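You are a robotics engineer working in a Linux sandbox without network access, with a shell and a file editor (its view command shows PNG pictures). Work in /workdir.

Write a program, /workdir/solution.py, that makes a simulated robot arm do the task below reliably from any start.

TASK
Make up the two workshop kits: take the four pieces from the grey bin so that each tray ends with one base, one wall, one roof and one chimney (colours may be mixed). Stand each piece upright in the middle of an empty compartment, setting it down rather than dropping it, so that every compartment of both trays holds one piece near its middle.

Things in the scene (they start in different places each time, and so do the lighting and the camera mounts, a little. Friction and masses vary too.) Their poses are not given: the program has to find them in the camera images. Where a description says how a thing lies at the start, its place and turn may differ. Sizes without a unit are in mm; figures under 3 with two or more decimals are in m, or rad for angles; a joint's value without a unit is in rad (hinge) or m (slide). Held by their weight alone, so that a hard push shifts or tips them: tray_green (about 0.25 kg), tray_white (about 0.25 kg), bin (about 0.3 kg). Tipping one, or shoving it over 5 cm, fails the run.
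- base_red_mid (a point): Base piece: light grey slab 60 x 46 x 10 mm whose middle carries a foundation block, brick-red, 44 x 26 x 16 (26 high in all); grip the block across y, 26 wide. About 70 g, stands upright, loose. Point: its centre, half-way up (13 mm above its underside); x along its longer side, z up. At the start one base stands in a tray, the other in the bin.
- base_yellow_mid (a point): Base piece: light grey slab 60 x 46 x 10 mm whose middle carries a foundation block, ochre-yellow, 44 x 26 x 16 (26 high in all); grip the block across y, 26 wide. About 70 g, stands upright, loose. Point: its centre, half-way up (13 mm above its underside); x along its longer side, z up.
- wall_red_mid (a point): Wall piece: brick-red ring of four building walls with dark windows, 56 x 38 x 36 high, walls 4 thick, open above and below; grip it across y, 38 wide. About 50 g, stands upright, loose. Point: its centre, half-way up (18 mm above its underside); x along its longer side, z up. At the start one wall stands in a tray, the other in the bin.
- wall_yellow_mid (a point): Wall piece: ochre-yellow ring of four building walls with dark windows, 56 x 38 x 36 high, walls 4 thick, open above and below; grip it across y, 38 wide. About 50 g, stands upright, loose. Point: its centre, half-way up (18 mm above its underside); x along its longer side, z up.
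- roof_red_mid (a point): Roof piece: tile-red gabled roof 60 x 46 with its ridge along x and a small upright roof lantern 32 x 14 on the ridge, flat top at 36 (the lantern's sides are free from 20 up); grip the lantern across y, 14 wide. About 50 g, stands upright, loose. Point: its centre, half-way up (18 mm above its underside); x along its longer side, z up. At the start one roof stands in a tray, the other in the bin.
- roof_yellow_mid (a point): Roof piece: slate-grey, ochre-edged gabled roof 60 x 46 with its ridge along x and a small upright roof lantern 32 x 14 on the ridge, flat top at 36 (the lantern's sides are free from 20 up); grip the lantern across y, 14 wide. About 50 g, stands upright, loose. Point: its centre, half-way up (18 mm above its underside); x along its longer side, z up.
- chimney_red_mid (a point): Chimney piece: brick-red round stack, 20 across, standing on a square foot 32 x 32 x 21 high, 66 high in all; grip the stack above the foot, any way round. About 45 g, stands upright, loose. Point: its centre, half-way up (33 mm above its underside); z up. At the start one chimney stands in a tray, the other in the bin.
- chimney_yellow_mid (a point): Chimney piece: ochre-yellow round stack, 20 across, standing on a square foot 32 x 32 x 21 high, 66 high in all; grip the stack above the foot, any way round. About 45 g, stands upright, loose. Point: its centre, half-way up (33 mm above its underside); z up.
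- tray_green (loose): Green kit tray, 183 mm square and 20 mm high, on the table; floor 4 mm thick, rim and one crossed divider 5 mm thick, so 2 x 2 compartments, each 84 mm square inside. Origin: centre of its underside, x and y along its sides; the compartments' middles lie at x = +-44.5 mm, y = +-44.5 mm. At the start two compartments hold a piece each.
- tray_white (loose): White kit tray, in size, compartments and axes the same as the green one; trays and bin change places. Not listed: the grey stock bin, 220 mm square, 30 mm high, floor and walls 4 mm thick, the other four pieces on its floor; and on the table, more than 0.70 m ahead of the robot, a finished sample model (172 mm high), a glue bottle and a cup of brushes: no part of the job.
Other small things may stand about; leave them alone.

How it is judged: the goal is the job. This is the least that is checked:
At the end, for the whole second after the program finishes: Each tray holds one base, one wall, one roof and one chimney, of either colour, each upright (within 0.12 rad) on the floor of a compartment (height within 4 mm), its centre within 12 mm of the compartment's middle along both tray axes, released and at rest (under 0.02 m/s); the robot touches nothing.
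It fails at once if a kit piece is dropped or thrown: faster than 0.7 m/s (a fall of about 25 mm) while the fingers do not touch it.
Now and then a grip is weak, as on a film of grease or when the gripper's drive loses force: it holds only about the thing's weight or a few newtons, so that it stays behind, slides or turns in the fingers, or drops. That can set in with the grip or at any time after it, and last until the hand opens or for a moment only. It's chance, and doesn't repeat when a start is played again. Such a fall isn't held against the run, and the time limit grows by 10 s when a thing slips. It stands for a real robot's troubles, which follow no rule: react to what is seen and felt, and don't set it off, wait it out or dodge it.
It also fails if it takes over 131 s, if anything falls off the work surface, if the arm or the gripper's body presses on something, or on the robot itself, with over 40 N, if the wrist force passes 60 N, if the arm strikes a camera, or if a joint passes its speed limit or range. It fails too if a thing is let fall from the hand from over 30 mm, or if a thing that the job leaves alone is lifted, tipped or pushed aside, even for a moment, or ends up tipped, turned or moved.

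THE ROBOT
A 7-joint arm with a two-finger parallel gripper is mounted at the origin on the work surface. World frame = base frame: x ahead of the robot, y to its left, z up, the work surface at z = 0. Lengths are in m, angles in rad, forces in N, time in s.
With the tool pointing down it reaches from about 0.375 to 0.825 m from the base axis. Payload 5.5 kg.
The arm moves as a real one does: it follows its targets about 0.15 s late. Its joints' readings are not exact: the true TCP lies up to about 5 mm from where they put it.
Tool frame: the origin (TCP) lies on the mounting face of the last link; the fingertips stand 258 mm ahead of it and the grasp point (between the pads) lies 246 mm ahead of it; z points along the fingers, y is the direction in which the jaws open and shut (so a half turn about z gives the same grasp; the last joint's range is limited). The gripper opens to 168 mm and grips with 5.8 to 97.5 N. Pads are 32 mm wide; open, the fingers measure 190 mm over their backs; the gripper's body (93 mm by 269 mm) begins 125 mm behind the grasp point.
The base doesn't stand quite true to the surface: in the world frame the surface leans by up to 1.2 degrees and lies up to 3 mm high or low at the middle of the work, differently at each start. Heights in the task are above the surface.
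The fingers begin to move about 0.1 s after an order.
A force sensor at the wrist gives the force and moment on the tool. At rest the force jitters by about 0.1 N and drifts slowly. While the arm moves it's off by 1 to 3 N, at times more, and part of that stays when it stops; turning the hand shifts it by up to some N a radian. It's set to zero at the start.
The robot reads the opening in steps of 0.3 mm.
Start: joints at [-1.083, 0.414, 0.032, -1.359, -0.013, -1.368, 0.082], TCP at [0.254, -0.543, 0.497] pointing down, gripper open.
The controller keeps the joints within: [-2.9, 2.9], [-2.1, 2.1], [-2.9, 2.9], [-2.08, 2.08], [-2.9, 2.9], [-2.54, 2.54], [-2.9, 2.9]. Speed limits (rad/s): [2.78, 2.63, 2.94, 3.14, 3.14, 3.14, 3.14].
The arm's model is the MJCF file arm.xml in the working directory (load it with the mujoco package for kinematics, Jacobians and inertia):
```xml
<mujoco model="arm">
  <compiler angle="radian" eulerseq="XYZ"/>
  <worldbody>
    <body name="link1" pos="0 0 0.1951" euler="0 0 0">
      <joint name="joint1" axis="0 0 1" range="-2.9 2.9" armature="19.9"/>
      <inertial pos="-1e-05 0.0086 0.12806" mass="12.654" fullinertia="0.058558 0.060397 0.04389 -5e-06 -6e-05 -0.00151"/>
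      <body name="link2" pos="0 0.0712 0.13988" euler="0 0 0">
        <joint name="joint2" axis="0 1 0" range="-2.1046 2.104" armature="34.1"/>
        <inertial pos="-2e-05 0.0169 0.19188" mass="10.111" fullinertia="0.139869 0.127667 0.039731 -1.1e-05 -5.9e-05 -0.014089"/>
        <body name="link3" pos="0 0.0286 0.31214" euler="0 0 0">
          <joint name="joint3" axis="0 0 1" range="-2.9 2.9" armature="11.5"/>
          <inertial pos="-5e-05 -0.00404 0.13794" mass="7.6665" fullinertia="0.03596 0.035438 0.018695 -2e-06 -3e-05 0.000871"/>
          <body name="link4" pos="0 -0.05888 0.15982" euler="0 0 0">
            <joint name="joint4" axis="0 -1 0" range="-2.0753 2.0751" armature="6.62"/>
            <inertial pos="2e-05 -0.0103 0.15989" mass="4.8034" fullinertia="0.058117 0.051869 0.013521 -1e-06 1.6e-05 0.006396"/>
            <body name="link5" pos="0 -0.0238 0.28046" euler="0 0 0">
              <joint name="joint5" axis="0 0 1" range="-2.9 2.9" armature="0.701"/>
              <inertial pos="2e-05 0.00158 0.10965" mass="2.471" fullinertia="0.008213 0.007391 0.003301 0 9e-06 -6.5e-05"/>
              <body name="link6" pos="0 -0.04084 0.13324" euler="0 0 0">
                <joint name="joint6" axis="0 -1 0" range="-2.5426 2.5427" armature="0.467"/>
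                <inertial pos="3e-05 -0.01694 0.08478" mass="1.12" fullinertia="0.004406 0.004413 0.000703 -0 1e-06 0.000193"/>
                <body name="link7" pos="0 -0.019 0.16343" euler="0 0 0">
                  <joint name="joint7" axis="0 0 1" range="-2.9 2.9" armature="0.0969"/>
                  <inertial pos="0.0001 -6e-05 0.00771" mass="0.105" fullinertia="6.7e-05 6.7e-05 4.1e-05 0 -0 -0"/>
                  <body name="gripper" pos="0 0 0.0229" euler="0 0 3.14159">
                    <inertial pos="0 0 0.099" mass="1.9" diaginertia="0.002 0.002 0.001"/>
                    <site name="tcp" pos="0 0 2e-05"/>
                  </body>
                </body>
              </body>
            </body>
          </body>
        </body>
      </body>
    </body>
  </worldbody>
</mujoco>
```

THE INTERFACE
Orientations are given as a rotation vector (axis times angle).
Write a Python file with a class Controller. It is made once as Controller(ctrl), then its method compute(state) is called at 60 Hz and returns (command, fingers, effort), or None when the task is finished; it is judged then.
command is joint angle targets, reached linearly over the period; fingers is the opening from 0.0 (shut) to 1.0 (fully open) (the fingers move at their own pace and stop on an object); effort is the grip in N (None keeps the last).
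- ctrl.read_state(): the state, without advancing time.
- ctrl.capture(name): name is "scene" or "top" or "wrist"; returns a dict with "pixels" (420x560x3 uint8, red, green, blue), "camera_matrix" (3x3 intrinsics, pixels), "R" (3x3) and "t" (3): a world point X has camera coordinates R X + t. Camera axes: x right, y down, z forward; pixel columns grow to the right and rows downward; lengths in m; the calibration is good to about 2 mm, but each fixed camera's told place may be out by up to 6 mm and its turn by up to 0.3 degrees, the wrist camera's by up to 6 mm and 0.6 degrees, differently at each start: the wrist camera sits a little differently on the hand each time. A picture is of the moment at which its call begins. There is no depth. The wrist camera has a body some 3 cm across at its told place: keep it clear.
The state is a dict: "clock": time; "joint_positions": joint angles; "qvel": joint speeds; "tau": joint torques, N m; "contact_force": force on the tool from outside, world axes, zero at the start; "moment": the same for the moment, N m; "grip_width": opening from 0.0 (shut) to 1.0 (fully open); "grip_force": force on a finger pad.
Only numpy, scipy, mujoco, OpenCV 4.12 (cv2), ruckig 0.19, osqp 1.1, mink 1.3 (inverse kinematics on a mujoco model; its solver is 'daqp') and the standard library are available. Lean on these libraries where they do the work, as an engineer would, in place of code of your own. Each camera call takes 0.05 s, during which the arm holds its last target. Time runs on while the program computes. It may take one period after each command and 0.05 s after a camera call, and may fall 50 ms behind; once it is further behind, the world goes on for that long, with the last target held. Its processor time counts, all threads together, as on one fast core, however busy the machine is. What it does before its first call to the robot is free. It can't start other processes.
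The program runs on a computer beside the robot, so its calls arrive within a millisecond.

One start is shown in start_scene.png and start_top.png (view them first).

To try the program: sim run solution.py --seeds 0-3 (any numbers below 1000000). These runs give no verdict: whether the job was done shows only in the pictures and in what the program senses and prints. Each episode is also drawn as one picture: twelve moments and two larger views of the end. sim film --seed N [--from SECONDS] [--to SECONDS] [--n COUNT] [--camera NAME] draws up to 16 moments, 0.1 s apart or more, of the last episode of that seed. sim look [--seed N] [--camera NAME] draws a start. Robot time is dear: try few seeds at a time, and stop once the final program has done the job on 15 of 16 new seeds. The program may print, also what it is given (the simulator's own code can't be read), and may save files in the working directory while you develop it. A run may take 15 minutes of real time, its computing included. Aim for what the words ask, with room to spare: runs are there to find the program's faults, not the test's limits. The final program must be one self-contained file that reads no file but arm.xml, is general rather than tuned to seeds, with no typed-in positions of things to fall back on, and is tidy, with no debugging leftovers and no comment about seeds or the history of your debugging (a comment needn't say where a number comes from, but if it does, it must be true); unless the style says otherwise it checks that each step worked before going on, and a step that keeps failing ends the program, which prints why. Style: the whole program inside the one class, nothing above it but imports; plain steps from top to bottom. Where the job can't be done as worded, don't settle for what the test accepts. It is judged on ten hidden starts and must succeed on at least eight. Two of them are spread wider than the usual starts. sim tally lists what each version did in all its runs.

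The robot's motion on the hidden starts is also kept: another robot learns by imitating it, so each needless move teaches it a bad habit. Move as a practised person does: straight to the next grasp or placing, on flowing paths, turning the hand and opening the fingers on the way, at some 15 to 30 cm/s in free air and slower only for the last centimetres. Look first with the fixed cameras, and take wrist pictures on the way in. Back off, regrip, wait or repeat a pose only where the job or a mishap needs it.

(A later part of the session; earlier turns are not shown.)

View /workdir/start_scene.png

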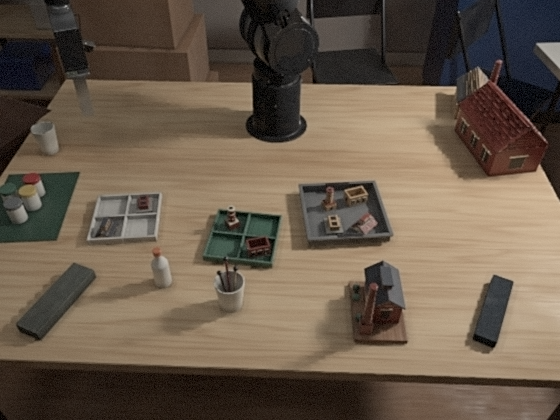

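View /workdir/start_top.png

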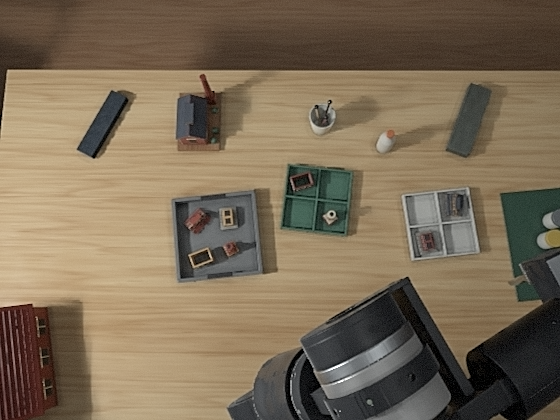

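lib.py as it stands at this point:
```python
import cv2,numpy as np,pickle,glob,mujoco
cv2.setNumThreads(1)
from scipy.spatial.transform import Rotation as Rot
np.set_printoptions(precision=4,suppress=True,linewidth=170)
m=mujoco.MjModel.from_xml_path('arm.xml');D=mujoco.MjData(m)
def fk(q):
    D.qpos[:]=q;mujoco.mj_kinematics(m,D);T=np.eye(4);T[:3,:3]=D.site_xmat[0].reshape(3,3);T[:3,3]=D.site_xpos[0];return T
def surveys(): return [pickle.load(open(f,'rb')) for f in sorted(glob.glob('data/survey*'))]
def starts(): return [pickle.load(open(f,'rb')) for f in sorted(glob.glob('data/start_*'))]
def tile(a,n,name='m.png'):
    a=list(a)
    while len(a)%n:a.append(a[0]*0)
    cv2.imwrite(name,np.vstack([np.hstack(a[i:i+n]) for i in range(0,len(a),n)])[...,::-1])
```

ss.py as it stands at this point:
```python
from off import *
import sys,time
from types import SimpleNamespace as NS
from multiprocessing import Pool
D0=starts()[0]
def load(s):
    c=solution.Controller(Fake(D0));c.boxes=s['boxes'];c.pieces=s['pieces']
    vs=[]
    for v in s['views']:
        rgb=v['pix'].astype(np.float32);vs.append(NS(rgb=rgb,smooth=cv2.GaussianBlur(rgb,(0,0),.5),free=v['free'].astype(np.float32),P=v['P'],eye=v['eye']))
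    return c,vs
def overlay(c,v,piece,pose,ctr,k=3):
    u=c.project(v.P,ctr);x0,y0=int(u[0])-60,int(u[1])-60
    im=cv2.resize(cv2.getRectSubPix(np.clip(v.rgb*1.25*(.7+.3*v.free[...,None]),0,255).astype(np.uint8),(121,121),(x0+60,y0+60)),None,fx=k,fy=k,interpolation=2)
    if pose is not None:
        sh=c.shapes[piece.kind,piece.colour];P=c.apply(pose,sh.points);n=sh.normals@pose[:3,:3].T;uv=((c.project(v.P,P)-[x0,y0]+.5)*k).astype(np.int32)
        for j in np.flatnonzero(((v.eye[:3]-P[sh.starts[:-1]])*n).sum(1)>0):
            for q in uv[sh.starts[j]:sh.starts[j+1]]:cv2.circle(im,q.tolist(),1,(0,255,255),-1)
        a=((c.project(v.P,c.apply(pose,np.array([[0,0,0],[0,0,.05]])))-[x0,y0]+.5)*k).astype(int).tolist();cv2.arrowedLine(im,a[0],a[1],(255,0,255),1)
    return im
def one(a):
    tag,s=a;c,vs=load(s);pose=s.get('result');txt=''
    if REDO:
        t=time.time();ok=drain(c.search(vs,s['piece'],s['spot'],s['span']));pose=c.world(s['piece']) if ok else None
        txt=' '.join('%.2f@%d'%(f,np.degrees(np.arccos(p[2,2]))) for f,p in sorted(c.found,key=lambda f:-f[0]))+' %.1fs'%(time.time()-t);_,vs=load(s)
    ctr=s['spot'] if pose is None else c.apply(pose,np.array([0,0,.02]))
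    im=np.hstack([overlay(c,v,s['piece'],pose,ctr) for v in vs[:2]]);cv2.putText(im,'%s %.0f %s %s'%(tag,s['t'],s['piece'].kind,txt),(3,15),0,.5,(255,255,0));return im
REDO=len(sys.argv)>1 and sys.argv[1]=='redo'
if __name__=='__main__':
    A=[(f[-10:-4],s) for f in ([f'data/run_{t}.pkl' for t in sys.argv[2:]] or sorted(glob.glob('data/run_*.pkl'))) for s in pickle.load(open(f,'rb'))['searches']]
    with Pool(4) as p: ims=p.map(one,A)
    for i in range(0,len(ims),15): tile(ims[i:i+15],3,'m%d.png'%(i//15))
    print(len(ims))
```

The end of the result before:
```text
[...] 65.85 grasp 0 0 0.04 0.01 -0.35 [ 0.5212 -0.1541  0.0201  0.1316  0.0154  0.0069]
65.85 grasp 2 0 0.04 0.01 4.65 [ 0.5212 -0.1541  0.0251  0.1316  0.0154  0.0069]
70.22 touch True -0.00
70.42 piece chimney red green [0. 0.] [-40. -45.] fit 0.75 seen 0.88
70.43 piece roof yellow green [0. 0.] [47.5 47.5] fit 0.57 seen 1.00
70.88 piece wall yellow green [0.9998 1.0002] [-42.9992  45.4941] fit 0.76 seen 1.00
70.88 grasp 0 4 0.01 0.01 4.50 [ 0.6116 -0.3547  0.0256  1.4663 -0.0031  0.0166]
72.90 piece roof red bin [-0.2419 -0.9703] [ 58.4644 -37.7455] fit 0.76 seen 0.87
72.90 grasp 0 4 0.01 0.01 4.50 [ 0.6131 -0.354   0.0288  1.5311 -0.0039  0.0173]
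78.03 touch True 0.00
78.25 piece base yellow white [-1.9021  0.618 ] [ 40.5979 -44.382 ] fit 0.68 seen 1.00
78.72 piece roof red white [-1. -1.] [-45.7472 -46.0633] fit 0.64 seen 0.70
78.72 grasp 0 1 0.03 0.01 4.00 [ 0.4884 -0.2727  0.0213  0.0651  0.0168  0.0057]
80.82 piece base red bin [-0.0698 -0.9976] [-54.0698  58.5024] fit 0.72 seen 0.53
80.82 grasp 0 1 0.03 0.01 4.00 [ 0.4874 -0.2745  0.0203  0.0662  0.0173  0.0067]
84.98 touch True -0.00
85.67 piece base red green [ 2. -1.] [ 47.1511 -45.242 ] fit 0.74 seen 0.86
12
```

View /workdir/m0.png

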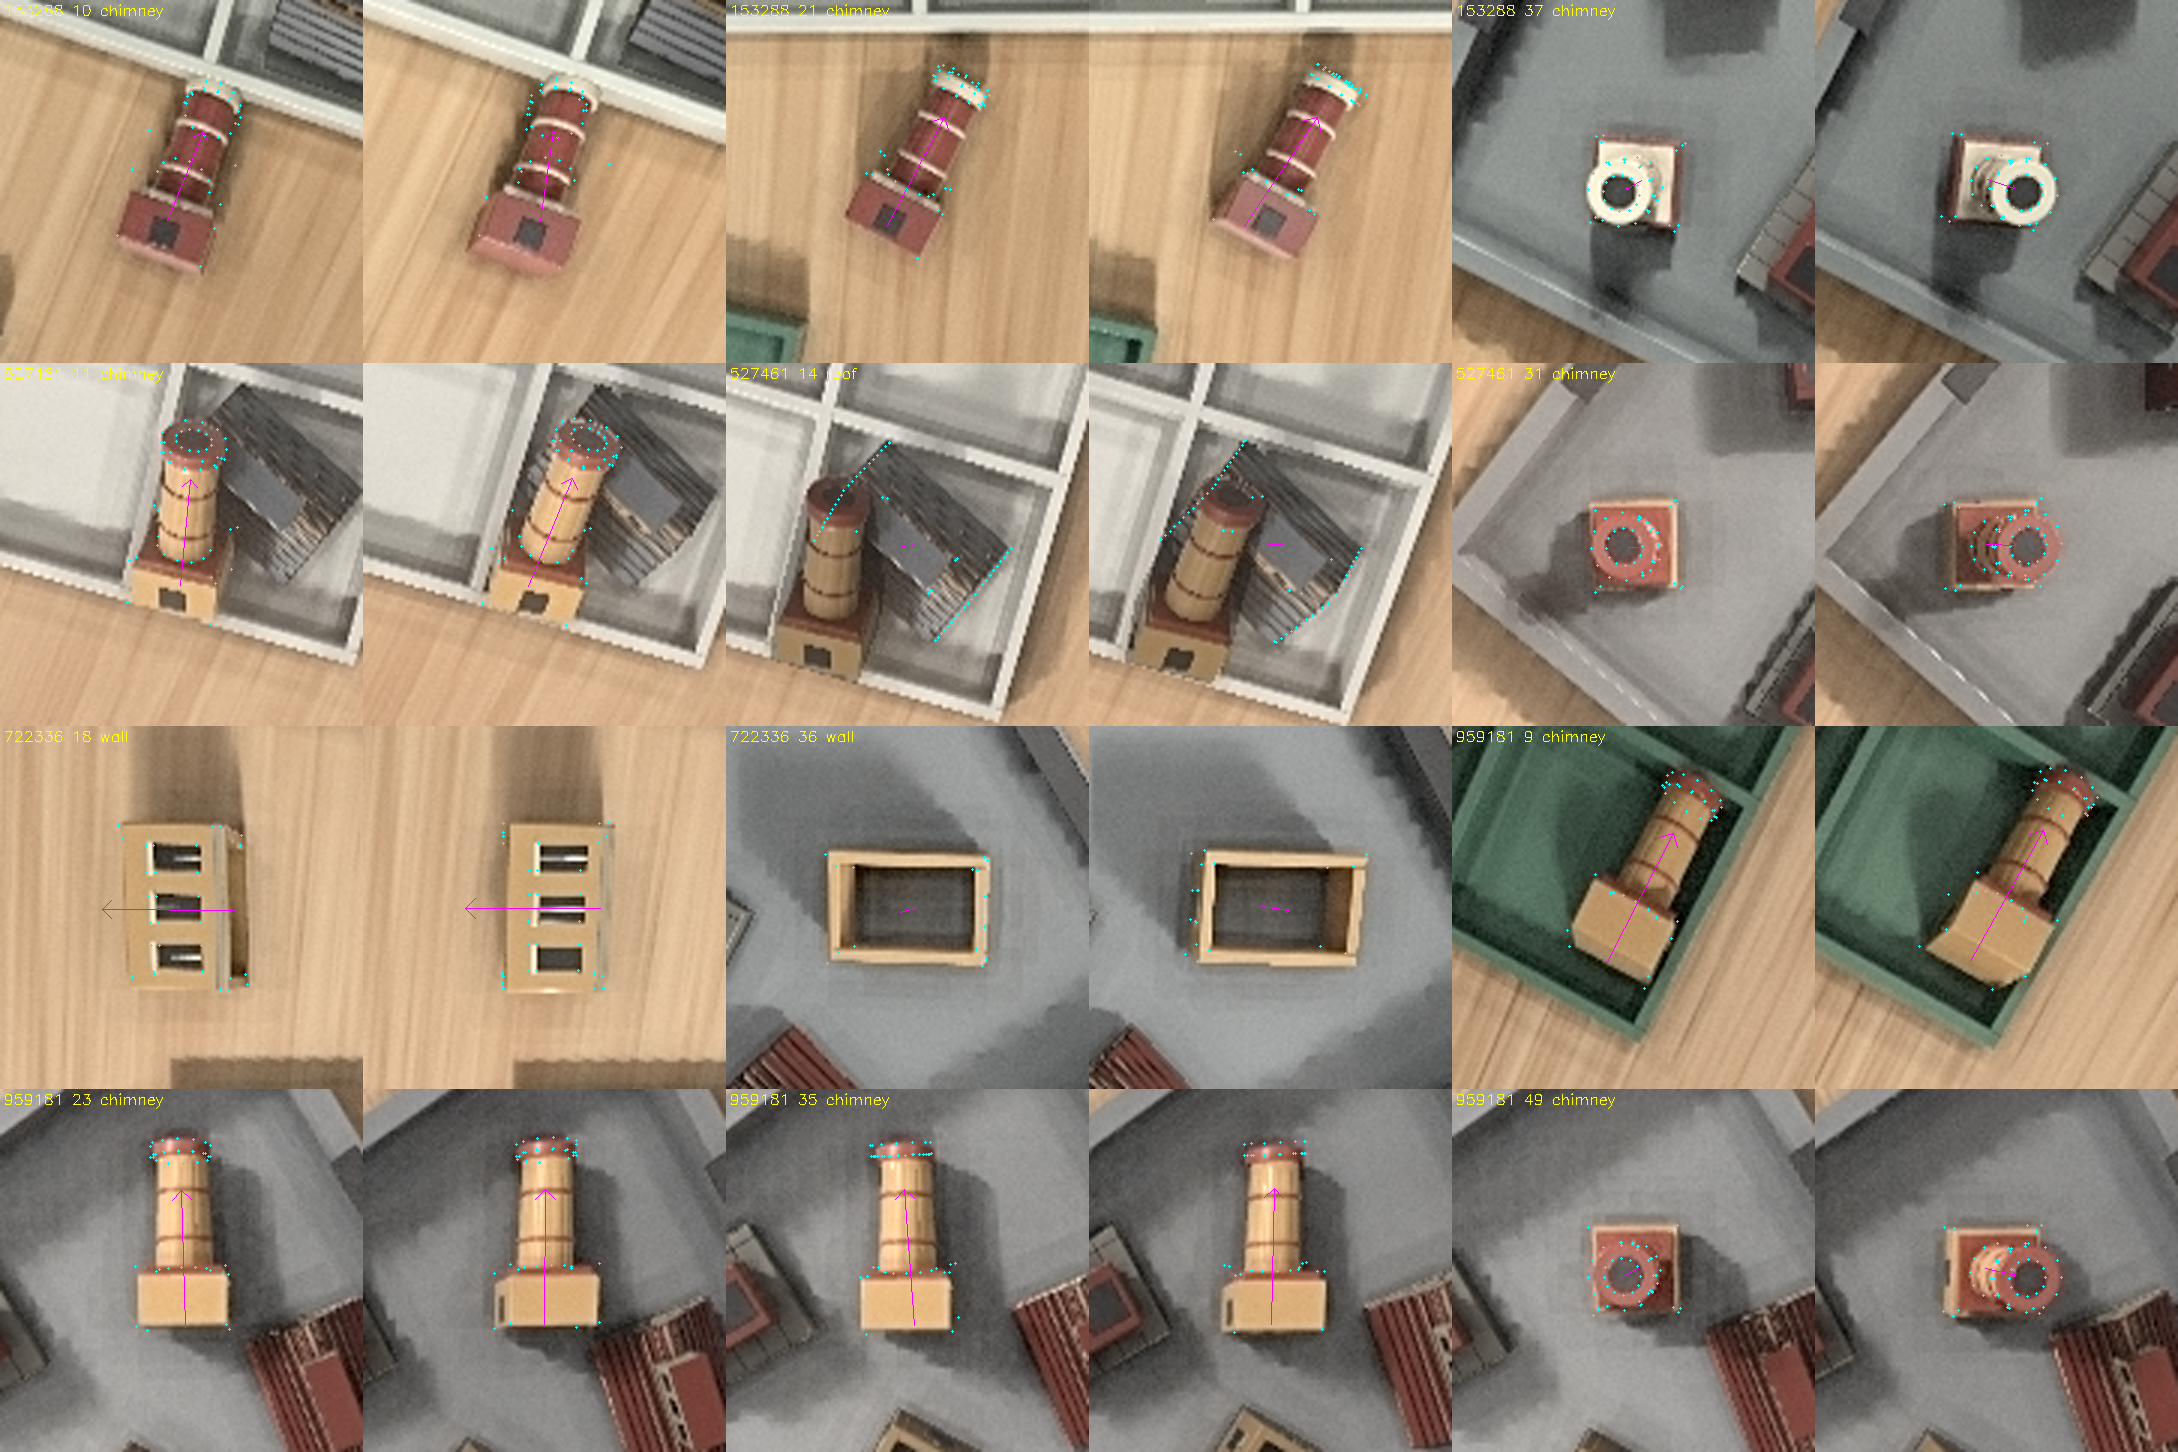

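```bash
cd /workdir; grep -h "refit" data/run_*.txt | awk '{print $3,$NF}' | sort | awk '{a[$1]=a[$1]" "$2} END{for(k in a)print k,a[k]}'; tail -2 data/run_527461.txt;tail -2 data/run_722336.txt; python -c "
from lib import *
a=[]
for t in('527461','722336'):
    r=pickle.load(open(f'data/run_{t}.pkl','rb'))
    for p in r['pics'][-4:-2]:
        im=p['pixels'];a+=[im,np.repeat(np.clip((im[...,0].astype(int)-im[...,2])*3+20,0,255).astype(np.uint8)[...,None],3,2)]
tile(a,4)"
```

View /workdir/m.png

```text
bin  0.27 0.35 0.35 0.37 0.45 0.48 0.49 0.52 0.54 0.55 0.56 0.57 0.57 0.60 0.61 0.61 0.63 0.66 0.68 0.69 0.69 0.70 0.70 0.72 0.73 0.73 0.73 0.74 0.74 0.74 0.75 0.77 0.77 0.78 0.81 0.81 0.81 0.83
white  0.04 0.08 0.12 0.12 0.16 0.17 0.18 0.20 0.21 0.22 0.22 0.24 0.24 0.24 0.26 0.28 0.34 0.34 0.36 0.38 0.39 0.39 0.40 0.41 0.42 0.42 0.43 0.43 0.56 0.57 0.63
green  0.00 0.00 0.02 0.02 0.02 0.03 0.14 0.32 0.34 0.38 0.41 0.42 0.45 0.49 0.50 0.50 0.55 0.60 0.64 0.64 0.76 0.79 0.79 0.80 0.81 0.82 0.85 0.96
46.98 refit white [-0.0011 -0.0018 -0.    ] [ 0.5259 -0.2704  0.002 ] [0.1451 0.1088] 0.24
47.30 refit white [-0.0004 -0.0005  0.0002] [ 0.5267 -0.2691  0.0022] [0.1551 0.1141] 0.24
63.88 refit white [ 0.0002  0.0038 -0.0018] [ 0.4669 -0.0007 -0.    ] [0.1026 0.0724] 0.20
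63.94 refit white [ 0.0001  0.0033 -0.002 ] [ 0.4668 -0.0012 -0.0002] [0.1026 0.0748] 0.22
```

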